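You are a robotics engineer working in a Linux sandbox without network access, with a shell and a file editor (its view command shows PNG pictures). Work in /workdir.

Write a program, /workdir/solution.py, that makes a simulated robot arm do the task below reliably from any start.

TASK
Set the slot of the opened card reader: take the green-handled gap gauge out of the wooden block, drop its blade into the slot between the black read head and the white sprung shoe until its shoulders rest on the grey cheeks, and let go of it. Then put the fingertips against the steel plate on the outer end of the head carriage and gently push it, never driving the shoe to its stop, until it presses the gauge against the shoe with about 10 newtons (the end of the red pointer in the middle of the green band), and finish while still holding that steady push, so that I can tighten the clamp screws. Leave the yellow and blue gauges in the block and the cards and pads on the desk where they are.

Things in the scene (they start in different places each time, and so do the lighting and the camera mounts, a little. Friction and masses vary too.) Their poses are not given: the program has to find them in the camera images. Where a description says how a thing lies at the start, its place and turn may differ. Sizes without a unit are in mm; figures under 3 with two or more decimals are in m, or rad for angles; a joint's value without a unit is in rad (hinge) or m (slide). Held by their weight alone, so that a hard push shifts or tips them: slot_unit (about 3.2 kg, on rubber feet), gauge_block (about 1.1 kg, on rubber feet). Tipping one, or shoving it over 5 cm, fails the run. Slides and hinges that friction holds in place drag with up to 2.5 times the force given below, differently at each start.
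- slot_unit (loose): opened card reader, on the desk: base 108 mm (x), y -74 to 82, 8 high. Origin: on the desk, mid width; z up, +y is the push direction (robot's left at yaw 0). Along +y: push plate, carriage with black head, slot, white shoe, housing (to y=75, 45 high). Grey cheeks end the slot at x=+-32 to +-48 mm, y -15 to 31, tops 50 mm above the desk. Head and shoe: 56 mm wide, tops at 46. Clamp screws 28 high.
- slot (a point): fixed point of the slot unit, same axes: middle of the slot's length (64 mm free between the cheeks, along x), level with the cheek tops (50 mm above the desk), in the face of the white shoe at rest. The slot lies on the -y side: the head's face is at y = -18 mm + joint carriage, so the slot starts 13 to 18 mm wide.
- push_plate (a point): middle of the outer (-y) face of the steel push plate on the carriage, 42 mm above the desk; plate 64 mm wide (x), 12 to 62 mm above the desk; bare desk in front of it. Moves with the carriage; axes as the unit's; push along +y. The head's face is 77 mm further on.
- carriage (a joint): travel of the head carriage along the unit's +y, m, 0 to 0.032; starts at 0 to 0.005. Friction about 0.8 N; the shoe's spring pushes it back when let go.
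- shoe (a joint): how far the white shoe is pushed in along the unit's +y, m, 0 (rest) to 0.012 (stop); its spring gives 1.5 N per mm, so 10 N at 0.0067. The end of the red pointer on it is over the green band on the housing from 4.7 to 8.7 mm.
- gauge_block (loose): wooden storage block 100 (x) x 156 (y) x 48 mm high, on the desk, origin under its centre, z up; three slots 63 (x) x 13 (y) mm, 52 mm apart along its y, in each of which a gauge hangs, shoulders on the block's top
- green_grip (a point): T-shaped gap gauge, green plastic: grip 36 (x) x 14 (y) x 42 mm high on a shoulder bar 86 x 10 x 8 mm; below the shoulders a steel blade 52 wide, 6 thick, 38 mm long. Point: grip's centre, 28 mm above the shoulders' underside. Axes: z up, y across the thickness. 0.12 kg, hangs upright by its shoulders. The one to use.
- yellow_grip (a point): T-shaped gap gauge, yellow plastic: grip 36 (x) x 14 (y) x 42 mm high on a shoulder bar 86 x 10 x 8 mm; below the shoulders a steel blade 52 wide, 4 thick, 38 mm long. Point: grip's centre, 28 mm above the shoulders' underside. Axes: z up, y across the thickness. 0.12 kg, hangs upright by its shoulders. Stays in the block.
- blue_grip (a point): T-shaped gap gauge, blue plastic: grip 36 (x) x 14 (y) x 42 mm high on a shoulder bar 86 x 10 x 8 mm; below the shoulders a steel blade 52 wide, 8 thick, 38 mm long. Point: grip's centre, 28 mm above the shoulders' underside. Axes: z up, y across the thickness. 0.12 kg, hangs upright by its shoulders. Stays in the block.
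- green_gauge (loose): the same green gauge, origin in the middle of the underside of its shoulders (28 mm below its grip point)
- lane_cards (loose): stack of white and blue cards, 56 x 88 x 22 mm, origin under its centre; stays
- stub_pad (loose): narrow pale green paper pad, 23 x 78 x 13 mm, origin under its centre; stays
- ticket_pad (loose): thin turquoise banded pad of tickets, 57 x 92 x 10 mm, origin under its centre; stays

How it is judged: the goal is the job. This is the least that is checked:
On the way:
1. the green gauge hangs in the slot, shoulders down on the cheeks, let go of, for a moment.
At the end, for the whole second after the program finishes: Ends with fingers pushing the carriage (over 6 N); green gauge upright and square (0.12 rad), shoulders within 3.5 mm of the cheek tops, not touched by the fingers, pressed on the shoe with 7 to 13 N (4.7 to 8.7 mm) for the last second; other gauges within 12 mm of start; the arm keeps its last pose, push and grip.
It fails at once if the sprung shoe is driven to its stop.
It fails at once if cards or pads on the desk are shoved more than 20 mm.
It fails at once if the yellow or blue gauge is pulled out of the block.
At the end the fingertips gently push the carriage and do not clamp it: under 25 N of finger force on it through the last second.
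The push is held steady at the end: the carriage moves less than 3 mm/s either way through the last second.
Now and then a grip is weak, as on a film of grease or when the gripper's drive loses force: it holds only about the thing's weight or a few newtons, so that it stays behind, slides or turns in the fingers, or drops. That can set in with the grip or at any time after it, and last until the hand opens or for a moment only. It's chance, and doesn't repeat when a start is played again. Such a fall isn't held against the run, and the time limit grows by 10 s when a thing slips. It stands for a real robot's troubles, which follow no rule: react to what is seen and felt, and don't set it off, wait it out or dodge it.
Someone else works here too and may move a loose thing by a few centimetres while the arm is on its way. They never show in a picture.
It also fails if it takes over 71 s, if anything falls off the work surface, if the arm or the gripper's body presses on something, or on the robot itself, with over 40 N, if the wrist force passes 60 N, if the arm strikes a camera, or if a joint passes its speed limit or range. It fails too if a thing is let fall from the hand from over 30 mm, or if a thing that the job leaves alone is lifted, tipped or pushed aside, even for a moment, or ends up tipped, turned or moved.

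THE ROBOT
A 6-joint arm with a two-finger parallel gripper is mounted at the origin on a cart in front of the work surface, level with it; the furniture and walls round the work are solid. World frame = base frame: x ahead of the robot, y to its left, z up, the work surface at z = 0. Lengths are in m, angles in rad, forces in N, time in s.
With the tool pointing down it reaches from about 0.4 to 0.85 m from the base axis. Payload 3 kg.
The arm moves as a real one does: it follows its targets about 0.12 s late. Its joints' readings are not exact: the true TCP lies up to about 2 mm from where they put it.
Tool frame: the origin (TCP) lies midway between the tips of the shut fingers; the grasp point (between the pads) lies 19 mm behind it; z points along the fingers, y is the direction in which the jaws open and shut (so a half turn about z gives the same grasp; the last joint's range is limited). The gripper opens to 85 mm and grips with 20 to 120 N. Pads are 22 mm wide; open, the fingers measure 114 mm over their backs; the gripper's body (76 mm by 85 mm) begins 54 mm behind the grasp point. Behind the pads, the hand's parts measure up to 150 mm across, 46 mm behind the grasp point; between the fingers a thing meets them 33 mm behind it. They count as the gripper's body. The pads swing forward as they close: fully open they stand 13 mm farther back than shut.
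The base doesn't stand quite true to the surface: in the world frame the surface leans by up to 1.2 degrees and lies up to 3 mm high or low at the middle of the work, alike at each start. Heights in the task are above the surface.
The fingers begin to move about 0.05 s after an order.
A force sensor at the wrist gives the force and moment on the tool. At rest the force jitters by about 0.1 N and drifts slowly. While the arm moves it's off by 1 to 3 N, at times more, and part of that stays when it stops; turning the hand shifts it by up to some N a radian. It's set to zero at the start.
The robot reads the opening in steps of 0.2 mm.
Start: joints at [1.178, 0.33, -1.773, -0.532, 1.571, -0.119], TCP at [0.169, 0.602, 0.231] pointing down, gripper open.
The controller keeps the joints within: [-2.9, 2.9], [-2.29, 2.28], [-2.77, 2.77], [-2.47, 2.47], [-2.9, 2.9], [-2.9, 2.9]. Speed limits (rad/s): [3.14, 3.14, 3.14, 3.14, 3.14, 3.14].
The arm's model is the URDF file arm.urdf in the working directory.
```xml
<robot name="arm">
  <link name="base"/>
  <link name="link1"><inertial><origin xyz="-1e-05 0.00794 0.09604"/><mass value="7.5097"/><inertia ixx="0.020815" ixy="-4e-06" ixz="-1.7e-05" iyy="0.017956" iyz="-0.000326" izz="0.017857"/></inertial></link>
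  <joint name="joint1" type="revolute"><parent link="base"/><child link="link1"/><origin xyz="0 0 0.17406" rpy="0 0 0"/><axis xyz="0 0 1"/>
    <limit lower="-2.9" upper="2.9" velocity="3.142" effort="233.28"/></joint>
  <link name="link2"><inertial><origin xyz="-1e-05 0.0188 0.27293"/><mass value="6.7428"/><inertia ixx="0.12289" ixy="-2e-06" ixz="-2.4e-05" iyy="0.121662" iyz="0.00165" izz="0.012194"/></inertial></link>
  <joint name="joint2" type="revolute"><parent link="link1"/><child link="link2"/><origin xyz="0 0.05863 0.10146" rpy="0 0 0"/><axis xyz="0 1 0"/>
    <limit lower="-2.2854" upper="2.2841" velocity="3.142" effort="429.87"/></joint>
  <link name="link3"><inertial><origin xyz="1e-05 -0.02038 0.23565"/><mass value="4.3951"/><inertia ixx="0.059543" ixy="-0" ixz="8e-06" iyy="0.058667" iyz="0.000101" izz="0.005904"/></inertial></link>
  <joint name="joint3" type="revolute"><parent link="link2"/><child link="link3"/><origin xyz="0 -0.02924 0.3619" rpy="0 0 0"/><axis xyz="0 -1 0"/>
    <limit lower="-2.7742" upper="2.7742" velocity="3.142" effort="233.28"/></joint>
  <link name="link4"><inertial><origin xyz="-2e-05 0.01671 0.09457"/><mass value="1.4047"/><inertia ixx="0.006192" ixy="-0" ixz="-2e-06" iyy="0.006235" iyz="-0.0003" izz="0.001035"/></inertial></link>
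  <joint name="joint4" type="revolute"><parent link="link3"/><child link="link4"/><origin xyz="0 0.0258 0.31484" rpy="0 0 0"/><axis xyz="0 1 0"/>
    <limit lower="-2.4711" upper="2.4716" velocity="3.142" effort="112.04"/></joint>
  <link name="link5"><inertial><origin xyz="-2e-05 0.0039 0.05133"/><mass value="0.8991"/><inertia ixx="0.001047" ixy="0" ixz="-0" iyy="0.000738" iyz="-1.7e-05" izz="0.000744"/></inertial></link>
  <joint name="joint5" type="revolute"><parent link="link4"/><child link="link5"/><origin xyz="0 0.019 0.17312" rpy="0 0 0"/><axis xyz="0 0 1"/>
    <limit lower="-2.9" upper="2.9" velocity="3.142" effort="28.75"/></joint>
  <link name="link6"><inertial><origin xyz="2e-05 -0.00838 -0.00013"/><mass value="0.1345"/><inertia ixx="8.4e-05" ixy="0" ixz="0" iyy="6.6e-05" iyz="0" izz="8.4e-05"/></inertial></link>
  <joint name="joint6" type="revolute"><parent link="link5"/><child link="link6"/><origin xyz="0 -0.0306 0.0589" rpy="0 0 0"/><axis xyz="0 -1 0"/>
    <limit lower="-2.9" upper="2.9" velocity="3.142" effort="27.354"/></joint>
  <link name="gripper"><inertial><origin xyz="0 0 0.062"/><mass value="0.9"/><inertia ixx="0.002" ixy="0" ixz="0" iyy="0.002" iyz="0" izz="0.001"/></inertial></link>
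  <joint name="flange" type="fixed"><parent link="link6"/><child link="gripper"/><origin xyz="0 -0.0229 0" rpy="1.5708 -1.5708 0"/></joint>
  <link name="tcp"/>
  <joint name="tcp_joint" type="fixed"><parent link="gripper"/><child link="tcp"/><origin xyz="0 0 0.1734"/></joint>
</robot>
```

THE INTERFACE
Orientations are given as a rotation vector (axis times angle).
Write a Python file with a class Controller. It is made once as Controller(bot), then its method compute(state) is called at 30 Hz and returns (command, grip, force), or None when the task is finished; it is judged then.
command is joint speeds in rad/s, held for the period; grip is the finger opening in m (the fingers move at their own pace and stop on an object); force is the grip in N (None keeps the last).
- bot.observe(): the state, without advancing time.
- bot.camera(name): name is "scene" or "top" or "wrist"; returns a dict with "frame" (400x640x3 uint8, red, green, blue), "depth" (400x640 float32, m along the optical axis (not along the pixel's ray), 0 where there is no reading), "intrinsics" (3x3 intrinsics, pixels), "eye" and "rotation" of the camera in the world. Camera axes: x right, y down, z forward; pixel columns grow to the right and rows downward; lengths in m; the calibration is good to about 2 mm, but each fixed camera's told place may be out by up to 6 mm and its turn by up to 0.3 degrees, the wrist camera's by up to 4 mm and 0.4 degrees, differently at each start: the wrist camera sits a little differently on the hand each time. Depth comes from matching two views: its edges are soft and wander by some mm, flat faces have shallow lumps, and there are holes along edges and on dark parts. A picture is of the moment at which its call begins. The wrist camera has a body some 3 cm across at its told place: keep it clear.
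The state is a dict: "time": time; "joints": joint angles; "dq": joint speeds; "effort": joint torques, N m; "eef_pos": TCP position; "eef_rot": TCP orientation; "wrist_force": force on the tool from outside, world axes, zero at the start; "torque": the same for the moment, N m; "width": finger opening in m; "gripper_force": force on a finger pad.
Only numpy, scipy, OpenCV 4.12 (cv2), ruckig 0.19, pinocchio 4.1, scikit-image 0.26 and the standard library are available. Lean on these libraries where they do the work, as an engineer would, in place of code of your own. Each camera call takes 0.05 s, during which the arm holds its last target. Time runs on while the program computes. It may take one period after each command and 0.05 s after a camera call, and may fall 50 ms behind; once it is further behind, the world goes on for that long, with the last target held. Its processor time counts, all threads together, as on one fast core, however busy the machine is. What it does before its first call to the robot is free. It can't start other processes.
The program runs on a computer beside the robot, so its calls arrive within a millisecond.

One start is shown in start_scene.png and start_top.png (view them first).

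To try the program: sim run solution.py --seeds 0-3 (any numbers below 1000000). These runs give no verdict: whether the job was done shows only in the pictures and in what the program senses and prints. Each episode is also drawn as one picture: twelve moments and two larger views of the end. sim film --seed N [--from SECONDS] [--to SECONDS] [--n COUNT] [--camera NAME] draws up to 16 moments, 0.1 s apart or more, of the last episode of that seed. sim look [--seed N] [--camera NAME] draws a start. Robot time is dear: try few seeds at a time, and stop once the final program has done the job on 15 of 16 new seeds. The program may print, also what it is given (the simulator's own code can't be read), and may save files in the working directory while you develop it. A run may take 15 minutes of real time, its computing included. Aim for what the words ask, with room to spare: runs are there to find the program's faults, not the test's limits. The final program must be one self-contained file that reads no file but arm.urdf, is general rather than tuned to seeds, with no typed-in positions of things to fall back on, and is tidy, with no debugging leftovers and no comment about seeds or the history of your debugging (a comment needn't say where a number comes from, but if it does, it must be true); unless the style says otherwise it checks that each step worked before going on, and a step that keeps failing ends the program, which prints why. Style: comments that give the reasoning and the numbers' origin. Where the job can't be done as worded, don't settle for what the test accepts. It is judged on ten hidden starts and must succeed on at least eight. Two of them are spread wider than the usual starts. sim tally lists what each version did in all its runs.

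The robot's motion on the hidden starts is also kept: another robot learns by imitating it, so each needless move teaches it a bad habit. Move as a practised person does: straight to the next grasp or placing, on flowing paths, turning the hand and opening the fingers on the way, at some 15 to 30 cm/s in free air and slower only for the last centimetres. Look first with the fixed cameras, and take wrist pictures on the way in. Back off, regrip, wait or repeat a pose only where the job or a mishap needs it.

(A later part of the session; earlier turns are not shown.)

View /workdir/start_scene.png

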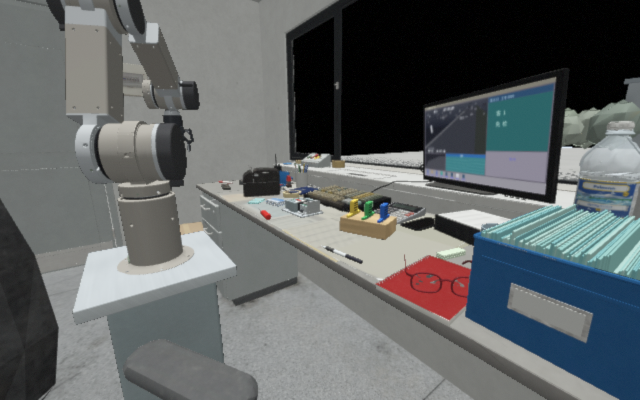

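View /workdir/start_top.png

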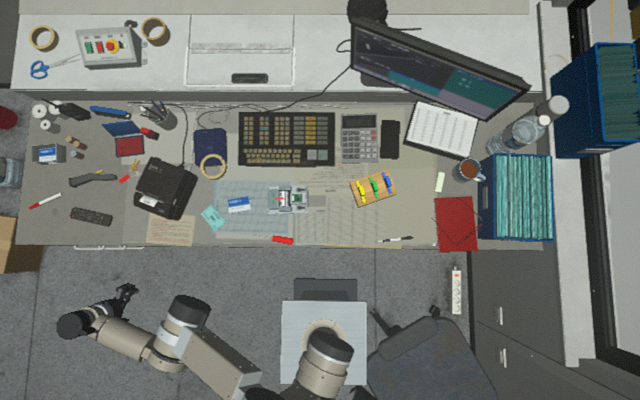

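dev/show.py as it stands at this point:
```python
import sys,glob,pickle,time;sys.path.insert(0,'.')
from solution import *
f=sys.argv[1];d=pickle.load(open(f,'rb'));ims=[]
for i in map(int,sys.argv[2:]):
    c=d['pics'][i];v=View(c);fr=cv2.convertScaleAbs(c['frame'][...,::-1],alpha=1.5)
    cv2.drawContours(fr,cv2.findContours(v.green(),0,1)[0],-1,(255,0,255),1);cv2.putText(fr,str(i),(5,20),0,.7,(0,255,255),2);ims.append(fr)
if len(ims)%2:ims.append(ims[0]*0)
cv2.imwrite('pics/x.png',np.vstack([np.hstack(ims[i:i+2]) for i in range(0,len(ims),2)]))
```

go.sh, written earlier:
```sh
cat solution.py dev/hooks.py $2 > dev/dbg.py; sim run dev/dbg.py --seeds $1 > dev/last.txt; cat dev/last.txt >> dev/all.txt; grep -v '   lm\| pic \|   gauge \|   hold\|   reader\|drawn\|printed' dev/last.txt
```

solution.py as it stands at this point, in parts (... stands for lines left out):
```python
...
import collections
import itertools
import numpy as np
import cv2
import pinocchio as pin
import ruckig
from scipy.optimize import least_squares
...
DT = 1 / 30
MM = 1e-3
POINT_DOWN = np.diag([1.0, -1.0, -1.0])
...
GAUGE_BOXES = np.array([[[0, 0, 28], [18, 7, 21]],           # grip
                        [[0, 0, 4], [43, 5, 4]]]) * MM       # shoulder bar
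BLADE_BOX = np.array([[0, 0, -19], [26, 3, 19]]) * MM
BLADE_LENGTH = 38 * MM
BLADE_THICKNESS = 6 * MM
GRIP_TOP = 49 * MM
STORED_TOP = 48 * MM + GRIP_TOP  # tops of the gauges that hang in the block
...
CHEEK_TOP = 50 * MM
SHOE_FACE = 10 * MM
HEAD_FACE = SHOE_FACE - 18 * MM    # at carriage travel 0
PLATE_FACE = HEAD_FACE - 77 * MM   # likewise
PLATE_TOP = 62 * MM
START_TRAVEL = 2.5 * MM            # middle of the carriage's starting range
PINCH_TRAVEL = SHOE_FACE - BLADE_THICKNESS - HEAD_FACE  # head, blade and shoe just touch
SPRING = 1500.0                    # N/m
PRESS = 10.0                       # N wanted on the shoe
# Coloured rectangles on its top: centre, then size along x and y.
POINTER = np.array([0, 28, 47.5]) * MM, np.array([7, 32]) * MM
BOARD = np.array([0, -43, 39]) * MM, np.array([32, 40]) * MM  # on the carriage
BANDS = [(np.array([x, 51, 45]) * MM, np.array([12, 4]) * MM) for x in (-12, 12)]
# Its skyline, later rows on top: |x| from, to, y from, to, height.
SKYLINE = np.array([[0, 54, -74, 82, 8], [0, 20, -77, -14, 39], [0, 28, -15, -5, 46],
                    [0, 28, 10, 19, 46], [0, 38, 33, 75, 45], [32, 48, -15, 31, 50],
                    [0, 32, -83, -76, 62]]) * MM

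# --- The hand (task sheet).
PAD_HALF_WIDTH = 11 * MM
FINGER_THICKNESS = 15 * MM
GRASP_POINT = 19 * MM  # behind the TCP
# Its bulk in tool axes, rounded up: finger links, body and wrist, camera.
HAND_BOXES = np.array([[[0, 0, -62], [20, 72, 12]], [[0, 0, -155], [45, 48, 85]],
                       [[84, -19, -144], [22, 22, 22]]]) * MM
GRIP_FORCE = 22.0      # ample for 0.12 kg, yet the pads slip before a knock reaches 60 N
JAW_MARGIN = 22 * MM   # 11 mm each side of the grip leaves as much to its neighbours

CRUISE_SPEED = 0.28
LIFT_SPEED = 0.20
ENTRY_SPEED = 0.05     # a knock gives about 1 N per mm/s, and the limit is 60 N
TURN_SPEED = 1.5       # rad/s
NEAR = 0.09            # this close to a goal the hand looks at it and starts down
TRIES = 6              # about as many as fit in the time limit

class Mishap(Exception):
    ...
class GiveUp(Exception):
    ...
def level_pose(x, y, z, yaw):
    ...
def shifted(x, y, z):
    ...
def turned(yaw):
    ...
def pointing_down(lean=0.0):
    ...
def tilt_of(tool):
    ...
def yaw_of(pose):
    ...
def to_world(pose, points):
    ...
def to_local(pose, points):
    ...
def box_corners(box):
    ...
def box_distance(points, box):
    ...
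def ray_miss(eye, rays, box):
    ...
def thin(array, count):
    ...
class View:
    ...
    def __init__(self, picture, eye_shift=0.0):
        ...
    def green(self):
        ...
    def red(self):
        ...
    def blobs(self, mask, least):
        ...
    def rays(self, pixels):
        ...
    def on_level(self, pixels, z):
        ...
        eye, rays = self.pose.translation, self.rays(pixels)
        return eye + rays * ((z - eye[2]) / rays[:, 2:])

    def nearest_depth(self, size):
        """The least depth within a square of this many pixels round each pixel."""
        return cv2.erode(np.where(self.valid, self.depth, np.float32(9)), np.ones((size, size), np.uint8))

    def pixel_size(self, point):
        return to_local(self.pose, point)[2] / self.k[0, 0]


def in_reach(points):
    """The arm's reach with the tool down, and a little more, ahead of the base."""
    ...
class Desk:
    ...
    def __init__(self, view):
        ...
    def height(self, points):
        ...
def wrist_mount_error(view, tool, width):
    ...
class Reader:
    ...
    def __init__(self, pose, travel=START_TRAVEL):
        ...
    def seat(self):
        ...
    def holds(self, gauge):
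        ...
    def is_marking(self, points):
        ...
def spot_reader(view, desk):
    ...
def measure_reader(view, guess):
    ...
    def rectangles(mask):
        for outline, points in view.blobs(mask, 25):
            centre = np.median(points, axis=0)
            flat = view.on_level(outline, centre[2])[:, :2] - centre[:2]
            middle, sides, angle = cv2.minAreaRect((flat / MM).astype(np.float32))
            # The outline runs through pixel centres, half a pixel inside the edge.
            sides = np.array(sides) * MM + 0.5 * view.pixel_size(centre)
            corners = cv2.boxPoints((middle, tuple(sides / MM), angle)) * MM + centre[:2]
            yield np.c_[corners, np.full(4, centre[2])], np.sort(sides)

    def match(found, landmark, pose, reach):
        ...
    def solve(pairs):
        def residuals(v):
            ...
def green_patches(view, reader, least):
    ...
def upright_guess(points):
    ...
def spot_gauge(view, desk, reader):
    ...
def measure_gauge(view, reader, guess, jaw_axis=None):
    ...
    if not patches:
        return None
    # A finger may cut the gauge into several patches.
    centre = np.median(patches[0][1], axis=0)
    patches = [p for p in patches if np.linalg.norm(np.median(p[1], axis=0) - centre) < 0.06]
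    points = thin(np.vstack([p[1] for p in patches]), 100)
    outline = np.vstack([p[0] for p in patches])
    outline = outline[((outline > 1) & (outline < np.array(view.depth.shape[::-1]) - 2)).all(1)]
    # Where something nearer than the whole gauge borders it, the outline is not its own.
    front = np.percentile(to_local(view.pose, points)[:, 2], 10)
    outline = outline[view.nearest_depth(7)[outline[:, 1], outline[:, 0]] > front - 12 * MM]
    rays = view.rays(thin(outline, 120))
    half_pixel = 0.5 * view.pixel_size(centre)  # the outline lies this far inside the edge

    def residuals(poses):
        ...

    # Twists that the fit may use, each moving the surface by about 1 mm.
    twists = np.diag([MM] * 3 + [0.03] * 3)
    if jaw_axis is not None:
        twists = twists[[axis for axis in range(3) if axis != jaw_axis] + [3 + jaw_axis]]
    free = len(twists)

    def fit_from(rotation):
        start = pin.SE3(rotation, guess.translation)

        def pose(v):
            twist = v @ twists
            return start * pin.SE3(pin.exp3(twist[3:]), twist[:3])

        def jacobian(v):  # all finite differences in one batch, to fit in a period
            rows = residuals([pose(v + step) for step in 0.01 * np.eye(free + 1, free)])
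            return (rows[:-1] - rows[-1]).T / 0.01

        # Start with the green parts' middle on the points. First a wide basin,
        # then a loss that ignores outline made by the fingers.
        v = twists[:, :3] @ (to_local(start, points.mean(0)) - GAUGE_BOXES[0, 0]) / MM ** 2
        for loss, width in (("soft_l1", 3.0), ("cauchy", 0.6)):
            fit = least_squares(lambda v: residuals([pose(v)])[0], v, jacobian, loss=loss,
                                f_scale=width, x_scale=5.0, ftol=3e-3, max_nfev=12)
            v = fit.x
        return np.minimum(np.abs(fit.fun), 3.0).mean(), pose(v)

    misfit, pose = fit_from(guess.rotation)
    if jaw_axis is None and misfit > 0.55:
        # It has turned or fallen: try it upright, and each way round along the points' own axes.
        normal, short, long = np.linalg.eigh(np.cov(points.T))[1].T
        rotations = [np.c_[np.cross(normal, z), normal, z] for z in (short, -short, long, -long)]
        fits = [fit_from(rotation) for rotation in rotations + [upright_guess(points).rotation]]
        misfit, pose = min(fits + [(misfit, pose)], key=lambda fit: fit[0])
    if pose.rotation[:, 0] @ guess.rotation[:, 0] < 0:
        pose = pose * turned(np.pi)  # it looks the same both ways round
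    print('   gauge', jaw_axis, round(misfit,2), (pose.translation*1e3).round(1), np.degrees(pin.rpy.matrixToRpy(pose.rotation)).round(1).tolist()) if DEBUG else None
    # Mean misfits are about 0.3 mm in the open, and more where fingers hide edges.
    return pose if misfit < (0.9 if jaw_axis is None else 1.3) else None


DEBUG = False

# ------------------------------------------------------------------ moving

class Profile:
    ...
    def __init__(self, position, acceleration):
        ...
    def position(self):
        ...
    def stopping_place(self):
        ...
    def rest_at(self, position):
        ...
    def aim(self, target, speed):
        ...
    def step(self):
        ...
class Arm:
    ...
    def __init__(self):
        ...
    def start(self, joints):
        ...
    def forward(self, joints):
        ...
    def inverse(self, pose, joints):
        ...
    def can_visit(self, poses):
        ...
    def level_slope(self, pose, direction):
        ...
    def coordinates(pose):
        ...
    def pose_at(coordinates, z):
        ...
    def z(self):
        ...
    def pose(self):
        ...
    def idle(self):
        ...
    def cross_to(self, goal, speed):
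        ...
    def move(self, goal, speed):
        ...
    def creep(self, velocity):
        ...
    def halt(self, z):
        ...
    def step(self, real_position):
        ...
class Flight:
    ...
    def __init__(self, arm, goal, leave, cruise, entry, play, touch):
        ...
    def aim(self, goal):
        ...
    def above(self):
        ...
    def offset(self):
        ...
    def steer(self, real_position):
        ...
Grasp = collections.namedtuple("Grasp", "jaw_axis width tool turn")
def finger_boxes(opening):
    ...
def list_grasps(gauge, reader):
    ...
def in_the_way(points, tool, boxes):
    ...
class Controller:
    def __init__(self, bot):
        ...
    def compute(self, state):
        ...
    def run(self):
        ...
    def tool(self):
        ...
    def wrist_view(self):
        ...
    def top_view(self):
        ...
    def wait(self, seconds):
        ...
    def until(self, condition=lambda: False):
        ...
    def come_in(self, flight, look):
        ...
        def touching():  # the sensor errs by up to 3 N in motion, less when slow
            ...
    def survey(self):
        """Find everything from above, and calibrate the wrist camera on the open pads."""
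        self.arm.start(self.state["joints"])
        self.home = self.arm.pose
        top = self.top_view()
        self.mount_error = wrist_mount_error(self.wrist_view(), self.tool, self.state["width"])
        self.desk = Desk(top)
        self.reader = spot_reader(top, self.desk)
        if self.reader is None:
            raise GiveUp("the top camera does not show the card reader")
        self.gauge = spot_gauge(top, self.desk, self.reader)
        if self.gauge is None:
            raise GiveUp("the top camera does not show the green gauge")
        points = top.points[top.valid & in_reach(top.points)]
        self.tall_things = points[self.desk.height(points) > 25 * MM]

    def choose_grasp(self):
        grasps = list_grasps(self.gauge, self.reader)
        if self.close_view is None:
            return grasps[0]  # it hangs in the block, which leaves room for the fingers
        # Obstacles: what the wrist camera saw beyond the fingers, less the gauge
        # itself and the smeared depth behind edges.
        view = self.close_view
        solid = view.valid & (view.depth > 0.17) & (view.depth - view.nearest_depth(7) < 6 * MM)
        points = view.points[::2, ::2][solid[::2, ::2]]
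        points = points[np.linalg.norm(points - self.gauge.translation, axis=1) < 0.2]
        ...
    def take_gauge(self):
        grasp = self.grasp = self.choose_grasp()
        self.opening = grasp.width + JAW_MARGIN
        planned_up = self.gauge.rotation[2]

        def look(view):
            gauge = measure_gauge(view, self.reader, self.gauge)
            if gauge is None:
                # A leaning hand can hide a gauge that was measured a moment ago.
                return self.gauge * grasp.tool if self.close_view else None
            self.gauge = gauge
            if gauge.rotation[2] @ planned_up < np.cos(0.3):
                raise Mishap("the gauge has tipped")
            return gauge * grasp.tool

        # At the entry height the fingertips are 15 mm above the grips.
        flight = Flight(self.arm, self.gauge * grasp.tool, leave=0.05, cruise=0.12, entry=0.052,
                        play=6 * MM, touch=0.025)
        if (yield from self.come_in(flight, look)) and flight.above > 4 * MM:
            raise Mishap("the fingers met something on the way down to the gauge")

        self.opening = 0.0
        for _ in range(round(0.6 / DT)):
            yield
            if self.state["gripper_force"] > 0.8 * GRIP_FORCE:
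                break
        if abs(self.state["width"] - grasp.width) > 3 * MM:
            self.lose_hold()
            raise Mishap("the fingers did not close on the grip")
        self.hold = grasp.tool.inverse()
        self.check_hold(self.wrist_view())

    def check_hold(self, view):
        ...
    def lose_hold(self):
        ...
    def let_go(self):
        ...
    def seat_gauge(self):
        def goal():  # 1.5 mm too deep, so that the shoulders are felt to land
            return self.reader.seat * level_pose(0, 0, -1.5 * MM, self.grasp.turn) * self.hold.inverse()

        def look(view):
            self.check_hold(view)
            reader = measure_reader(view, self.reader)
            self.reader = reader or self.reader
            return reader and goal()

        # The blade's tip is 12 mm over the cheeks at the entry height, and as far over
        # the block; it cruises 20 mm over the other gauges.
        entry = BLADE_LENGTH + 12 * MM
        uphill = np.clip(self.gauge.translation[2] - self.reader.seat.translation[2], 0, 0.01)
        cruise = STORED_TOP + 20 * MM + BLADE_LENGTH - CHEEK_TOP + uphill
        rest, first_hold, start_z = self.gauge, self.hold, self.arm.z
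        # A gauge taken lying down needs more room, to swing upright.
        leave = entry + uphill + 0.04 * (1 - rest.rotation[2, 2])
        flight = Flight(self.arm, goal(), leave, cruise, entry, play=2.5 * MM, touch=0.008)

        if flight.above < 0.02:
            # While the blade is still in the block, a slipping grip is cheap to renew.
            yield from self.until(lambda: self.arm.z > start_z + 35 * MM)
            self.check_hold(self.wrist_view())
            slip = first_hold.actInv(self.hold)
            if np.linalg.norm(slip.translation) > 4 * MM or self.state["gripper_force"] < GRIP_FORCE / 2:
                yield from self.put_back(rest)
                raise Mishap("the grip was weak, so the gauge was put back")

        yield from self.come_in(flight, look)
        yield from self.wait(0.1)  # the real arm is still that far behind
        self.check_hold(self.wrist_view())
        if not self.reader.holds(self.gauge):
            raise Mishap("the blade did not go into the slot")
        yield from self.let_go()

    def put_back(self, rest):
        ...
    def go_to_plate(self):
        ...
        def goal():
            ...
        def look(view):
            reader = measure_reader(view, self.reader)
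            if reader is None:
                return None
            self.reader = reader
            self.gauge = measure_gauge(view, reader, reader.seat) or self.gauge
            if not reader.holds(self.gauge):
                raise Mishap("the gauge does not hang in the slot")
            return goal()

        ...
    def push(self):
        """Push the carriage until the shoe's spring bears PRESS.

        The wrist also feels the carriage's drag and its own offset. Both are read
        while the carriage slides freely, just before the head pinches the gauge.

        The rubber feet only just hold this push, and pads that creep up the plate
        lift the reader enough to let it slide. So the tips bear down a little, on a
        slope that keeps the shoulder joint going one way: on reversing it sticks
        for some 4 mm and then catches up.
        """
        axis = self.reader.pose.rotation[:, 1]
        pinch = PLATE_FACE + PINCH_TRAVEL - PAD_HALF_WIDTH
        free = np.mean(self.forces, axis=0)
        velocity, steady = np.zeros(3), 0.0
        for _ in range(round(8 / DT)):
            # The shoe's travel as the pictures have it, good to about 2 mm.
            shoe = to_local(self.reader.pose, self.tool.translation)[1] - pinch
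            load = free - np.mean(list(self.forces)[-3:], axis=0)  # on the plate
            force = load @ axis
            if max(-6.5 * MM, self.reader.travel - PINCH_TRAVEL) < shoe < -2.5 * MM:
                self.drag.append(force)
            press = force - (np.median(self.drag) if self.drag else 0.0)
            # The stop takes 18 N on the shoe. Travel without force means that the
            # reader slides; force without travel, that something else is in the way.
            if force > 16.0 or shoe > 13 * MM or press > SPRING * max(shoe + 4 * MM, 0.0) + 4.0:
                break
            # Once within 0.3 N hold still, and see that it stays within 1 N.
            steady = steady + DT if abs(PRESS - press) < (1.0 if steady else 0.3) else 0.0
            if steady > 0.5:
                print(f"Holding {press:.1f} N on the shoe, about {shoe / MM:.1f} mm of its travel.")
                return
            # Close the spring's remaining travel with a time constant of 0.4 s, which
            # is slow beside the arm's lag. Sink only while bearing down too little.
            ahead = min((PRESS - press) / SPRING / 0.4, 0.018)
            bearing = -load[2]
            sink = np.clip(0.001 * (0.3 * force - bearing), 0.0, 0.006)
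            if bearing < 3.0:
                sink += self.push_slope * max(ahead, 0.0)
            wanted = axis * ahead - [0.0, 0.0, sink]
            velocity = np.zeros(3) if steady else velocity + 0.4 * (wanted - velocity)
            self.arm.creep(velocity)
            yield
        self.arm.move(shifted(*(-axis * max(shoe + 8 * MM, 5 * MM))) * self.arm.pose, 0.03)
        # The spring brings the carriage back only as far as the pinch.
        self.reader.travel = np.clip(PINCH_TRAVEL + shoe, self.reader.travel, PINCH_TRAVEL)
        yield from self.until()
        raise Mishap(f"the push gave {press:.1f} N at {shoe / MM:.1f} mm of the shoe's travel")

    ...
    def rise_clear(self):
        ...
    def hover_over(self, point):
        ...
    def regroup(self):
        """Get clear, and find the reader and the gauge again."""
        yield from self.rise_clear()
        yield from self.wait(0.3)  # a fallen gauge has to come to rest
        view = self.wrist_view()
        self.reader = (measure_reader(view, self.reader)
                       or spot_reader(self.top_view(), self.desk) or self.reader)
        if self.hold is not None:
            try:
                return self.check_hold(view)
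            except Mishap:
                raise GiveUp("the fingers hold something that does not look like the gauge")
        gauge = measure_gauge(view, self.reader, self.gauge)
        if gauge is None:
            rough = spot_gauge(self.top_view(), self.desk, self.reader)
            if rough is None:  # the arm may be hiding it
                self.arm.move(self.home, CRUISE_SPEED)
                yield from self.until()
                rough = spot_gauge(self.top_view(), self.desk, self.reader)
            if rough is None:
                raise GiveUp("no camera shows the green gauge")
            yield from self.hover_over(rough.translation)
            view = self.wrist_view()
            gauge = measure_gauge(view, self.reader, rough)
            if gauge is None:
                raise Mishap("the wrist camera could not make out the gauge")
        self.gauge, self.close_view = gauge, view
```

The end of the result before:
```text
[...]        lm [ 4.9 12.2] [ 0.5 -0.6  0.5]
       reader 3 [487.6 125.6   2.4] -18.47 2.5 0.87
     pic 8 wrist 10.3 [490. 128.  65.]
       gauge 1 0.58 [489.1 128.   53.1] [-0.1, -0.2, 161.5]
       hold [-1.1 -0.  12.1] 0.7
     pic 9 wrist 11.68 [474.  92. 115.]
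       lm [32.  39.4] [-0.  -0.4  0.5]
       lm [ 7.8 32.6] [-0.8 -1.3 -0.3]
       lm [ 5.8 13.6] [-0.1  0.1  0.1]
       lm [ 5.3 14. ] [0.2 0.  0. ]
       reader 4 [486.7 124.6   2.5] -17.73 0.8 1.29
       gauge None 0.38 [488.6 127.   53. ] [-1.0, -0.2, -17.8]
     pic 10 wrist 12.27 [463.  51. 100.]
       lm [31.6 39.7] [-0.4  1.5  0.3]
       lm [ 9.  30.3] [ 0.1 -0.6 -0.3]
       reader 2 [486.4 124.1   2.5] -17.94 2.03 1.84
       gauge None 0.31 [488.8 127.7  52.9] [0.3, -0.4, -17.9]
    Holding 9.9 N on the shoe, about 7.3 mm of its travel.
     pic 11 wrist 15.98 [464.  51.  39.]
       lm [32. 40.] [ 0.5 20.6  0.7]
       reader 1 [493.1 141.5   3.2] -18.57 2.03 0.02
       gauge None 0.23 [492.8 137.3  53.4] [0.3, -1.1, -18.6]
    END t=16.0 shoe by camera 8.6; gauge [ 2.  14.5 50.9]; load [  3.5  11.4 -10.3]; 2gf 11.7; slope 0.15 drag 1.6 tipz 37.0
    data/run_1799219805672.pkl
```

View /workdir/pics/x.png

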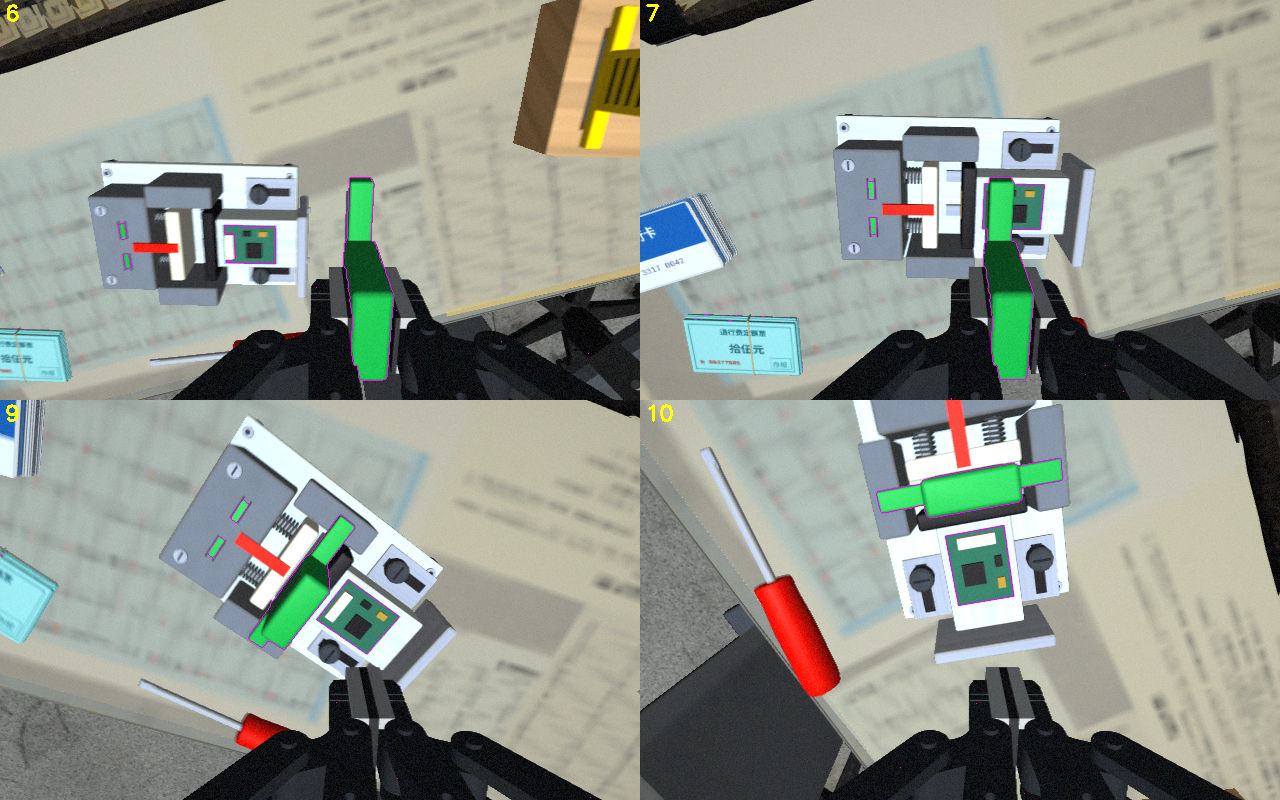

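```bash
cd /workdir; python3 - <<'E'
s=open('solution.py').read()
def rep(a,b):
    global s
    assert s.count(a)==1,(a,s.count(a));s=s.replace(a,b)
rep('''    def pixel_size(self''','''    def on_border(self, pixels):
        return ((pixels < 2) | (pixels > np.array(self.depth.shape[::-1]) - 3)).any(1)

    def pixel_size(self''')
rep("    outline = outline[((outline > 1) & (outline < np.array(view.depth.shape[::-1]) - 2)).all(1)]\n","    outline = outline[~view.on_border(outline)]\n")
rep('''        for outline, points in view.blobs(mask, 25):
''','''        for outline, points in view.blobs(mask, 25):
            if view.on_border(outline).any():
                continue
''')
rep("np.array([7, 32])","np.array([7.5, 33])")
rep("np.array([12, 4])","np.array([12.5, 4.5])")
rep('''            self.check_hold(view)
            reader = measure_reader(view, self.reader)
            self.reader = reader or self.reader
''','''            reader = measure_reader(view, self.reader)
            self.reader = reader or self.reader
            self.check_hold(view)
''')
rep("press = force - (np.median(self.drag) if self.drag else 0.0)","press = force - GAUGE_DRAG - (np.median(self.drag) if self.drag else 0.0)")
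rep("# Coloured rectangles","GAUGE_DRAG = 0.3                   # N, its shoulders on the cheeks, measured in pushes\n# Coloured rectangles")
open('solution.py','w').write(s)
E
cat > dev/drop.py <<'E'

_B2=Controller
class Controller(_B2):
    n=0
    def compute(s,st):
        o=_B2.compute(s,st)
        if o is None: return o
        if s.n==0 and s.hold is not None and s.arm.flight and s.arm.flight.above>.09:
            s.d0=getattr(s,'d0',s.arm.flight.offset)
            if s.arm.flight.offset<s.d0-.06: s.n=1
        if 0<s.n<7: s.n+=1; return o[0],0.024,o[2]
        return o
E
bash dev/go.sh 0-1 dev/drop.py
```

```text
seed 0: ran (24.86 s, 0.06 s of it while the program computed)
  peaks (forces smoothed over 0.04 s; joint_speed as a share of its limit): {'wrist_N': 17.72, 'joint_speed': 0.81}
    At 7.0 s the gauge slipped out of the fingers.
    At 13.7 s the gauge is not seen between the fingers.
    Holding 10.4 N on the shoe, about 5.4 mm of its travel.
    END t=23.4 shoe by camera 6.8; gauge [ 1.7 12.7 51. ]; load [  4.3  12.2 -11.8]; 2gf 12.5; slope 0.15 drag 2.0 tipz 37.2
    data/run_1799219939993.pkl
seed 1: ran (13.27 s)
  peaks (forces smoothed over 0.04 s; joint_speed as a share of its limit): {'wrist_N': 2.62, 'joint_speed': 0.22}
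    At 7.5 s the gauge slipped out of the fingers.
    Stopped: no camera shows the green gauge.
    END AttributeError("'NoneType' object has no attribute 'pose'")
    data/run_1799219909507.pkl
2 run
```

```bash
cd /workdir; grep -v ' lm' dev/last.txt; python3 dev/show.py data/run_1799219939993.pkl 6 8 9 10 11 12 13 14; cp pics/x.png pics/x0.png; python3 dev/show.py data/run_1799219909507.pkl 6 7 8 9
```

View /workdir/pics/x0.png

View /workdir/pics/x.png

```text
seed 0: ran (24.86 s, 0.06 s of it while the program computed)
  peaks (forces smoothed over 0.04 s; joint_speed as a share of its limit): {'wrist_N': 17.72, 'joint_speed': 0.81}
  printed:
     pic 0 top 0.0 [169. 601. 231.]
     pic 1 wrist 0.05 [169. 601. 231.]
     pic 2 wrist 3.1 [447. -65. 181.]
       gauge None 0.26 [ 490.2 -169.5   50.7] [-0.1, 0.2, -179.1]
     pic 3 wrist 3.65 [ 485. -163.  144.]
       gauge None 0.31 [ 490.4 -169.5   52.8] [0.0, 0.2, -178.9]
     pic 4 wrist 5.57 [ 491. -170.   65.]
       gauge 1 0.58 [ 490.  -169.9   53.4] [0.0, -0.6, -178.9]
       hold [-0.6  0.  11.9] 0.9
     pic 5 wrist 5.98 [ 488. -169.   79.]
       gauge 1 0.59 [ 487.4 -168.6   66.6] [-0.2, -1.3, -178.9]
       hold [-0.6  0.  12. ] 1.2
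    At 7.0 s the gauge slipped out of the fingers.
     pic 6 wrist 8.17 [506.  70. 173.]
       reader 4 [506.8 190.4   5.2] -19.13 0.46 0.88
       gauge None 0.34 [497.3 -54.9   8. ] [85.0, 1.4, -163.1]
     pic 7 wrist 8.88 [505.  38. 138.]
       gauge None 0.31 [497.8 -55.1   8.7] [84.8, 0.1, -163.3]
     pic 8 wrist 9.5 [491. -18.  94.]
       gauge None 0.29 [498.  -54.8   9.1] [85.0, 0.1, -163.1]
     pic 9 wrist 11.45 [489. -22.  12.]
       gauge 0 0.34 [498.7 -55.6   9.7] [85.8, 0.2, -163.1]
       hold [ 0.   0.1 34.8] 45.9
     pic 10 wrist 11.87 [491. -22.  29.]
       gauge 0 0.31 [500.9 -55.2  26. ] [85.0, 0.5, -163.1]
       hold [ 0.   0.3 34.7] 44.9
     pic 11 wrist 13.65 [501. 110. 195.]
       gauge 0 1.64 [498.7  77.1 171. ] [53.3, 0.5, 176.0]
    At 13.7 s the gauge is not seen between the fingers.
     pic 12 wrist 14.63 [505. 181. 195.]
       reader 3 [508.6 186.8   4.2] -19.15 0.46 1.68
       gauge 0 0.38 [505.3 182.1 159.8] [-2.1, 0.3, 164.7]
       hold [ 0.   0.1 34.8] 45.9
     pic 13 wrist 15.12 [510. 183. 169.]
       reader 3 [508.3 186.2   4.3] -19.05 0.46 1.53
       gauge 0 0.39 [510.2 183.4 134.6] [-1.5, 0.0, 161.2]
       hold [ 0.  -0.2 34.9] 45.2
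     pic 14 wrist 17.03 [509. 188.  90.]
       gauge 0 0.32 [509.4 187.7  55.1] [-0.0, 0.1, 160.9]
       hold [ 0.   0.  34.9] 45.3
     pic 15 wrist 19.18 [489. 127. 127.]
       reader 4 [507.7 189.3   5. ] -19.28 0.84 0.7
       gauge None 0.22 [508.9 190.8  55.2] [0.6, 1.0, -19.2]
     pic 16 wrist 19.97 [480. 105. 107.]
       reader 1 [506.4 188.9   4.4] -19.28 0.84 0.14
       gauge None 0.32 [507.9 190.4  54.9] [0.0, -0.1, -19.0]
    Holding 10.4 N on the shoe, about 5.4 mm of its travel.
     pic 17 wrist 23.45 [481. 114.  42.]
       reader 1 [513.1 205.6   4.9] -19.33 0.84 0.17
       gauge None 0.25 [512.2 200.3  55.4] [0.1, -0.1, -19.1]
    END t=23.4 shoe by camera 6.8; gauge [ 1.7 12.7 51. ]; load [  4.3  12.2 -11.8]; 2gf 12.5; slope 0.15 drag 2.0 tipz 37.2
    data/run_1799219939993.pkl
seed 1: ran (13.27 s)
  peaks (forces smoothed over 0.04 s; joint_speed as a share of its limit): {'wrist_N': 2.62, 'joint_speed': 0.22}
  printed:
     pic 0 top 0.0 [169. 601. 231.]
     pic 1 wrist 0.05 [169. 601. 231.]
     pic 2 wrist 3.5 [ 536. -151.  186.]
       gauge None 0.31 [ 590.5 -261.    53.6] [0.3, 0.1, 171.4]
     pic 3 wrist 4.12 [ 586. -254.  148.]
       gauge None 0.52 [ 590.8 -261.9   55.2] [0.5, -0.2, 171.9]
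     pic 4 wrist 6.03 [ 591. -262.   68.]
       gauge 1 0.56 [ 590.6 -261.9   55.1] [0.5, -0.2, 171.9]
       hold [-0.6 -0.  12.6] 0.1
     pic 5 wrist 6.45 [ 589. -261.   80.]
       gauge 1 0.57 [ 588.3 -260.6   67.2] [0.4, -0.7, 171.9]
       hold [-0.6 -0.  12.7] 0.3
    At 7.5 s the gauge slipped out of the fingers.
     pic 6 wrist 8.6 [545. -16. 172.]
       reader 4 [516.9 122.    7. ] 18.27 2.86 0.54
     pic 7 top 8.65 [545. -16. 172.]
     pic 8 top 11.87 [172. 599. 233.]
    Stopped: no camera shows the green gauge.
     pic 9 wrist 11.92 [171. 600. 233.]
    END AttributeError("'NoneType' object has no attribute 'pose'")
    data/run_1799219909507.pkl
seed 0 drawn, picture: /workdir/pics/film_31_0.png
seed 1 drawn, picture: /workdir/pics/film_31_1.png
2 run
```

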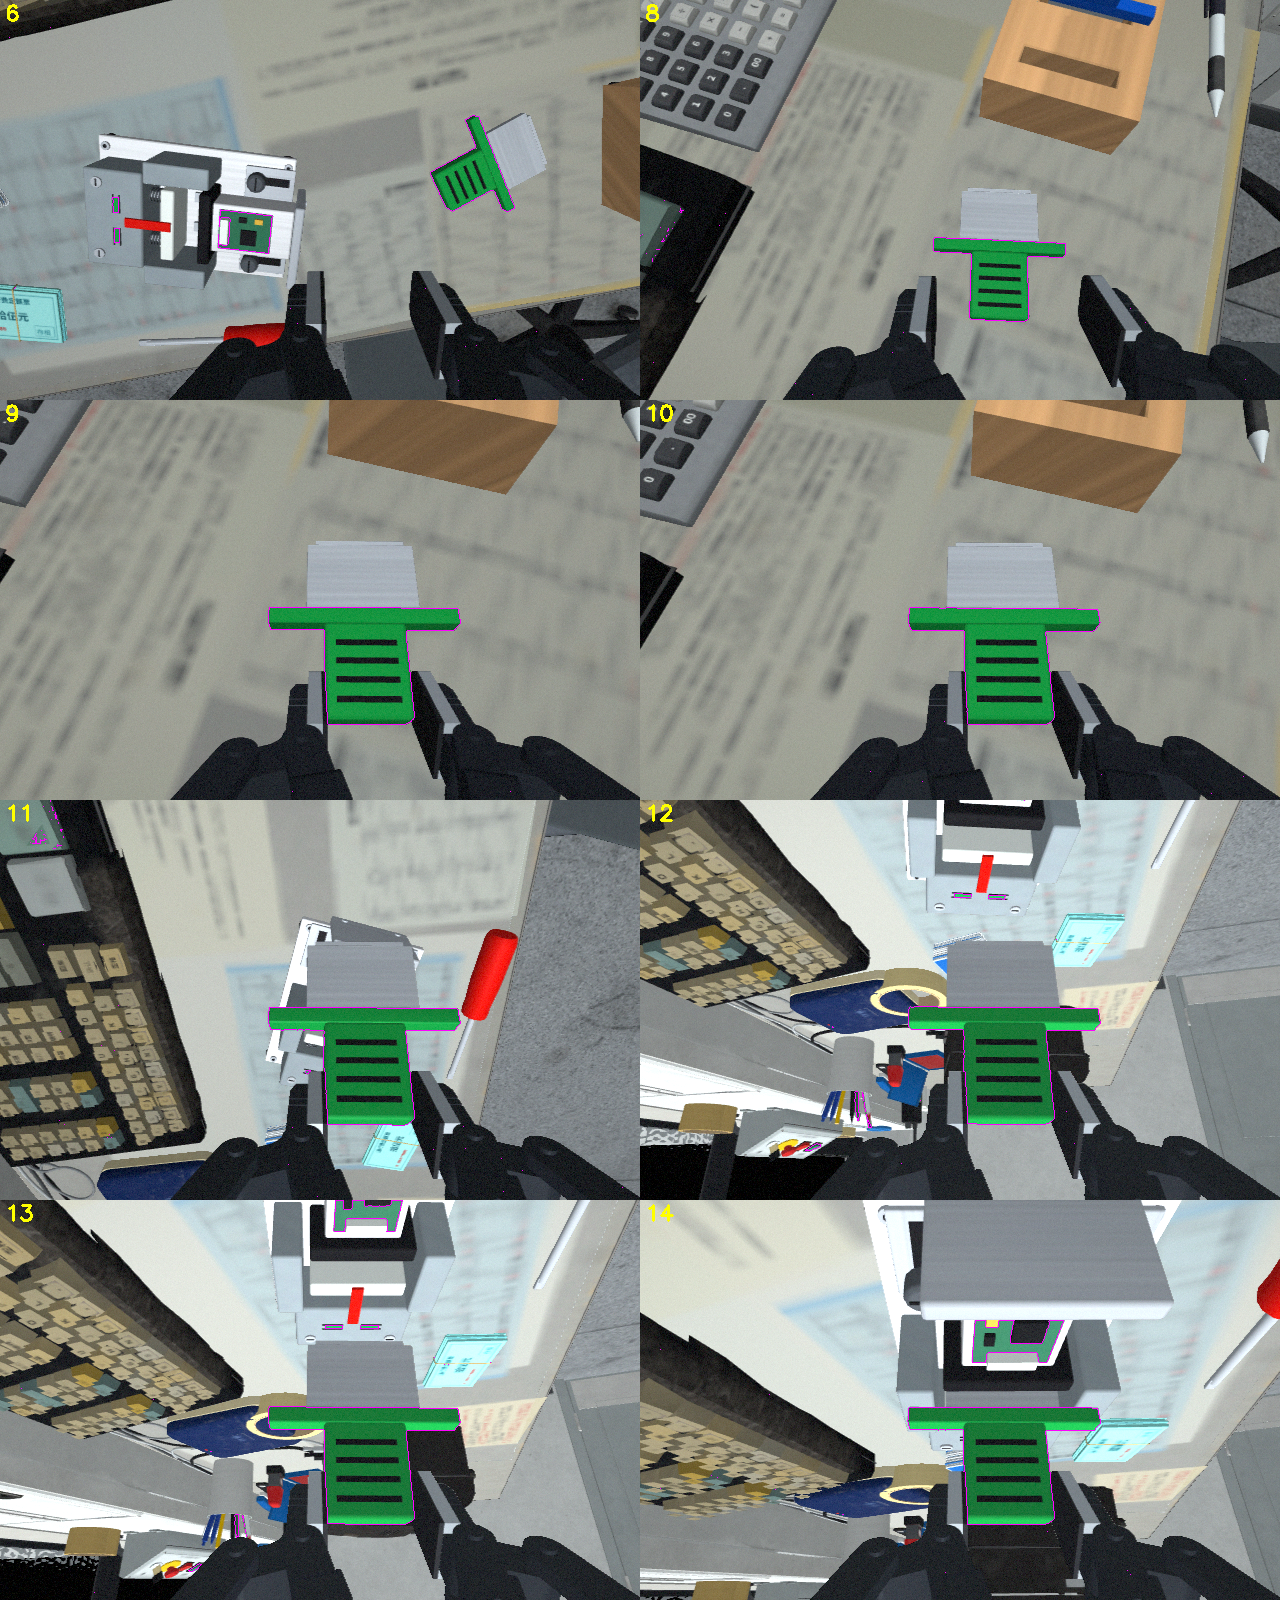

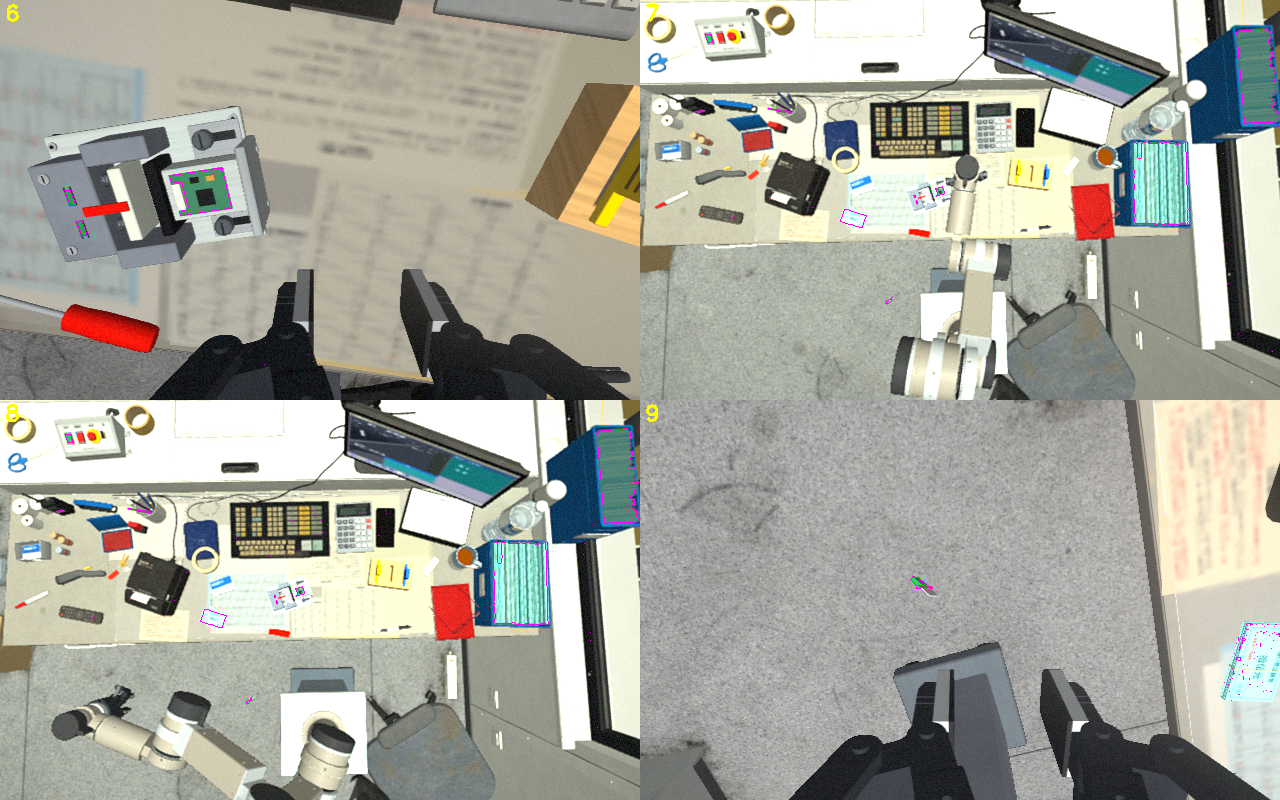

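```bash
cd /workdir; cat > dev/off3.py <<'E'
import sys,glob,pickle,time;sys.path.insert(0,'.')
from solution import *
import solution as S
S.DEBUG=True
d=pickle.load(open('data/run_1799219939993.pkl','rb'));r=Reader(pin.SE3(d['reader'][0]))
tool=lambda c:pin.SE3(pin.exp3(c['state']['eef_rot']),c['state']['eef_pos'])
for i in (9,10,11,12):
    c=d['pics'][i];v=View(c,-tool(c).rotation@d['mount']);print(i,tool(c).actInv(v.pose).translation*1e3,c['state']['dq'].round(2))
    ps=green_patches(v,r,150);print([(len(p[1]),(to_local(tool(c),p[1]).mean(0)*1e3).round(1)) for p in ps])
    g=measure_gauge(v,r,tool(c));print(tool(c).actInv(g).translation*1e3)
E
python3 dev/off3.py
```

```text
9 [  86.93036275  -21.20301238 -144.08743353] [ 0.  0.  0. -0. -0.  0.]
[(11135, array([13.1, -0.2,  4.7]))]
   gauge None 0.31 [498.7 -55.5   9.8] [-85.8, 0.0, 16.4]
[24.85895986 -0.10159706 24.22777641]
10 [  86.92874033  -21.20353801 -144.08717331] [ 0.   -0.62 -0.22  0.4   0.   -0.  ]
[(11066, array([12.7, -0.2,  5.2]))]
   gauge None 0.28 [500.9 -55.2  26. ] [-84.9, -0.5, 16.3]
[24.31742596 -0.05652309 24.75665308]
11 [  86.93039463  -21.2040464  -144.08658475] [-0.3   0.08 -0.3  -0.56  1.49  0.19]
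[(10860, array([12.6,  0. ,  5.6]))]
   gauge None 0.38 [500.   91.8 165.7] [-31.3, 0.0, -4.2]
[24.50862073 -0.18865279 24.69874576]
12 [  86.93028525  -21.20290518 -144.08655376] [-0.02  0.01 -0.01 -0.01  0.01  0.  ]
[(10729, array([12.9, -0.1,  5.6]))]
   gauge None 0.33 [505.5 182.  159.8] [2.2, 0.2, -15.8]
[24.92868858 -0.23692827 24.27732177]
```

```bash
cd /workdir; cat >> dev/off3.py <<'E'
print()
S_ls=S.least_squares
def ls(*a,**k):
    f=S_ls(*a,**k);print('     ',np.round(a[1],1),f.x.round(1),f.nfev,f.status,len(f.fun));return f
S.least_squares=ls
h=pin.SE3(pin.rpy.rpyToMatrix(0,0,0),np.zeros(3))
c=d['pics'][9];v=View(c,-tool(c).rotation@d['mount']);h=tool(c).actInv(measure_gauge(v,r,tool(c)))
for i in (10,11,12,13):
  for hh in (h,h*turned(np.pi)):
    c=d['pics'][i];v=View(c,-tool(c).rotation@d['mount']);measure_gauge(v,r,tool(c)*hh,0)
E
python3 dev/off3.py | tail -32
```

```text
      [-14.5  11.9  -5.6  -1.4  21.8   2.3] [-13.8  12.1  -6.5  -1.9  21.6   1.3] 3 2 241
      [ 12.1   6.4 -25.3   0.    0.    0. ] [ -0.3  12.1 -16.   -1.8  15.9  -1.9] 12 0 241
      [ -0.3  12.1 -16.   -1.8  15.9  -1.9] [ -1.6  12.2 -15.1  -2.4  16.4  -1.1] 4 2 241
      [-12.1   6.4 -30.7   0.    0.    0. ] [ -5.6  10.7 -26.4   4.4  -5.1 -18.8] 9 2 241
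      [ -5.6  10.7 -26.4   4.4  -5.1 -18.8] [ -4.9  14.3 -26.   10.2  -8.2 -16.8] 12 0 241
      [  2.5  12.9 -23.3   0.    0.    0. ] [ 15.2  -3.6  11.8 -52.1 -13.7  22.6] 10 2 241
      [ 15.2  -3.6  11.8 -52.1 -13.7  22.6] [ 14.5  -4.5  12.  -51.5 -14.4  21.7] 3 2 241
   gauge None 0.31 [498.7 -55.5   9.8] [-85.8, 0.0, 16.4]
      [-5.2 -6.1  0. ] [-15.6   0.3 -14.2] 8 2 240
      [-15.6   0.3 -14.2] [ 1.1 -0.2  0.7] 12 0 240
   gauge 0 0.28 [501.  -55.4  25.7] [-84.6, -0.4, 16.4]
      [ 5.2 -6.1  0. ] [15.6  0.3 14.3] 7 2 240
      [15.6  0.3 14.3] [-0.7  0.  -0.5] 12 0 240
   gauge 0 0.28 [501.  -55.2  26.1] [84.9, 0.4, -163.6]
      [-3.9 -6.6  0. ] [-15.8   0.2 -14.2] 9 2 241
      [-15.8   0.2 -14.2] [-11.1  -5.2  -8.6] 8 2 241
   gauge 0 1.69 [499.   79.3 167.7] [-47.3, 0.0, -4.1]
      [ 3.9 -6.6  0. ] [15.8  0.2 14.2] 9 2 241
      [15.8  0.2 14.2] [12.3 -4.5  9.9] 9 2 241
   gauge 0 1.66 [498.9  78.6 169. ] [49.5, -0.0, 175.9]
      [-5.1 -6.5  0. ] [-16.3   0.3 -14.3] 9 2 241
      [-16.3   0.3 -14.3] [-0.  -0.1 -0. ] 8 2 241
   gauge 0 0.34 [505.4 182.  159.8] [2.1, 0.3, -15.1]
      [ 5.1 -6.5  0. ] [16.3  0.3 14.3] 9 2 241
      [16.3  0.3 14.3] [ 0.  -0.1  0. ] 11 2 241
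   gauge 0 0.34 [505.4 182.  159.8] [-2.2, -0.3, 164.9]
      [-4.4 -6.6  0. ] [-16.2   0.2 -14.3] 9 2 241
      [-16.2   0.2 -14.3] [ 0.  -0.1  0.4] 8 2 241
   gauge 0 0.36 [510.3 183.3 134.6] [1.6, 0.5, -18.6]
      [ 4.4 -6.6  0. ] [16.2  0.2 14.3] 9 2 241
      [16.2  0.2 14.3] [-0.  -0.1 -0.3] 8 2 241
   gauge 0 0.36 [510.3 183.3 134.6] [-1.5, -0.5, 161.4]
```

```bash
cd /workdir; python3 - <<'E'
s=open('solution.py').read()
def rep(a,b):
    global s
    assert s.count(a)==1,(a,s.count(a));s=s.replace(a,b)
a=s.index("    def fit_from(rotation)");b=s.index("    if pose.rotation[:, 0] @ guess")
s=s[:a]+'''    def fit_from(start):
        def pose(v):
            twist = v @ twists
            return start * pin.SE3(pin.exp3(twist[3:]), twist[:3])

        def jacobian(v):  # all finite differences in one batch, to fit in a period
            rows = residuals([pose(v + step) for step in 0.01 * np.eye(free + 1, free)])
            return (rows[:-1] - rows[-1]).T / 0.01

        # First a wide basin, then a loss that ignores outline made by the fingers.
        v = np.zeros(free)
        for loss, width in (("soft_l1", 3.0), ("cauchy", 0.6)):
            fit = least_squares(lambda v: residuals([pose(v)])[0], v, jacobian, loss=loss,
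                                f_scale=width, x_scale=5.0, ftol=3e-3, max_nfev=12)
            v = fit.x
        return np.minimum(np.abs(fit.fun), 3.0).mean(), pose(v)

    def centred(rotation):
        """A pose whose green middle lies half the grip's thickness behind the points."""
        sight = centre - view.pose.translation
        middle = points.mean(0) + 7 * MM * sight / np.linalg.norm(sight)
        start = pin.SE3(rotation, guess.translation)
        shift = to_local(start, middle) - [0, 0, 22 * MM]
        return start * shifted(*shift * twists[:, :3].any(0))

    # The expected attitude nearly always fits; the others are for a gauge that has
    # turned in the fingers, or has fallen and lies along its points' own axes.
    if jaw_axis is None:
        normal, short, long = np.linalg.eigh(np.cov(points.T))[1].T
        rotations = [guess.rotation, upright_guess(points).rotation]
        rotations += [np.c_[np.cross(normal, z), normal, z] for z in (short, -short, long, -long)]
        starts = map(centred, rotations)
    else:
        starts = [guess] + [centred(guess.rotation @ pin.exp3(angle * np.eye(3)[jaw_axis]))
                            for angle in (0.0, 0.6, -0.6)]
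    # Mean misfits are about 0.3 mm in the open, and 0.6 mm where fingers hide edges.
    good, usable = (0.55, 0.9) if jaw_axis is None else (0.8, 1.2)
    misfit, pose = np.inf, None
    for start in starts:
        misfit, pose = min((misfit, pose), fit_from(start), key=lambda fit: fit[0])
        if misfit < good:
            break
'''+s[b:]
rep('''    # Mean misfits are about 0.3 mm in the open, and more where fingers hide edges.
    return pose if misfit < (0.9 if jaw_axis is None else 1.3) else None''','''    return pose if misfit < usable else None''')

a=s.index("        # The blade's tip is 12 mm over the cheeks");b=s.index("        if flight.above < 0.02:")
s=s[:a]+'''        # The blade's tip is 12 mm over the cheeks at the entry height, and as far over
        # the block. It crosses no higher than it must, since a fall from higher bounces
        # further, but high enough to clear things even if it slides down in the fingers.
        rest, first_hold, start = self.gauge, self.hold, self.arm.pose.translation
        uphill = np.clip(rest.translation[2] - self.reader.seat.translation[2], 0, 0.01)
        entry = BLADE_LENGTH + 12 * MM
        low, high = (top - CHEEK_TOP + BLADE_LENGTH + SLIDE_ROOM + uphill for top in (PLATE_TOP, STORED_TOP))
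        high_for = self.gauges_to_cross
        # A gauge taken lying down needs more room, to swing upright.
        leave = entry + uphill + 0.04 * (1 - rest.rotation[2, 2]) + (10 * MM if high_for else 0.0)
        flight = Flight(self.arm, goal(), leave, high if high_for else low, entry, play=2.5 * MM, touch=0.008)

'''+s[b:]
rep("self.arm.z > start_z + 35 * MM","self.arm.z > start[2] + 35 * MM")
rep('''        yield from self.come_in(flight, look)
        yield from self.wait(0.1)''','''        if high_for and flight.offset > NEAR:
            yield from self.until(lambda: flight.offset < NEAR or
                                  np.linalg.norm((self.tool.translation - start)[:2]) > high_for)
            flight.cruise = low
        yield from self.come_in(flight, look)
        yield from self.wait(0.1)''')
rep('''        self.tall_things = points[self.desk.height(points) > 25 * MM]
''','''        self.tall_things = points[self.desk.height(points) > 25 * MM]
        self.gauges_to_cross = self.way_over_gauges()

    def way_over_gauges(self):
        """How far from the gauge the way to the slot runs over other gauges; 0 if it does not."""
        way = self.reader.seat.translation - self.gauge.translation
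        grips = self.tall_things[self.desk.height(self.tall_things) > STORED_TOP - 20 * MM]
        along, aside, _ = to_local(level_pose(*self.gauge.translation, np.arctan2(way[1], way[0])), grips).T
        # Beyond the green grip itself, and within the block's length.
        along = along[(along > 0.025) & (along < 0.15) & (np.abs(aside) < 0.09)]
        return along.max() + 0.03 if len(along) > 3 else 0.0
''')
rep("        self.gauge, self.close_view = gauge, view\n","        self.gauge, self.close_view = gauge, view\n        self.gauges_to_cross = np.inf  # from wherever it lies, carry it high all the way\n")
rep("CRUISE_SPEED = 0.28","SLIDE_ROOM = 30 * MM   # about as far as the grip can slide before it drops out\n\nCRUISE_SPEED = 0.28")
s=s.replace("neighbours\n\nSLIDE_ROOM","neighbours\nSLIDE_ROOM")
open('solution.py','w').write(s)
E
cat > dev/stress.py <<'E'
import sys,glob,pickle,time;sys.path.insert(0,'.')
from solution import *
rng=np.random.default_rng(0)
tool=lambda c:pin.SE3(pin.exp3(c['state']['eef_rot']),c['state']['eef_pos'])
n=bad=0;T=[];TH=[]
for f in sorted(glob.glob('data/run*')):
    d=pickle.load(open(f,'rb'));r=Reader(pin.SE3(d['reader'][0]),d['reader'][1])
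    for i,c in enumerate(d['pics'][2:],2):
        if c['name']!='wrist':continue
        v=View(c,-tool(c).rotation@d['mount']);w=c['state']['width'];held=c['state']['gripper_force']>10 and w>.01
        if held and w<.02:
            h=pointing_down()*shifted(0,0,-.012);t=time.process_time();ref=measure_gauge(v,r,tool(c)*h,1);TH.append(time.process_time()-t)
            gs=[measure_gauge(v,r,tool(c)*h*pin.SE3(pin.exp3(np.array([0,rng.uniform(-.9,.9),0])),np.array([rng.uniform(-.01,.01),0,rng.uniform(-.01,.03)])),1) for _ in range(3)]
        elif not held:
            ps=green_patches(v,r,150)
            if not ps:continue
            g0=upright_guess(ps[0][1]);t=time.process_time();ref=measure_gauge(v,r,g0);T.append(time.process_time()-t)
            gs=[measure_gauge(v,r,pin.SE3(pin.SE3.Random().rotation,g0.translation)) for _ in range(2)]
        else: continue
        if ref is None: print('none',f,i,held);continue
        for g in gs:
            n+=1
            e=None if g is None else (np.linalg.norm(g.translation-ref.translation)*1e3,np.degrees(np.arccos(min(1,g.rotation[:,2]@ref.rotation[:,2]))))
            if e is None or e[0]>2 or e[1]>3: bad+=1;print(f,i,held,e)
print(n,bad,np.percentile(T,[50,90,100]),np.percentile(TH,[50,90,100]))
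E
python3 dev/stress.py
```

```text
509 0 [0.01854699 0.02471872 0.16307114] [0.01373289 0.01530092 0.01765973]
```

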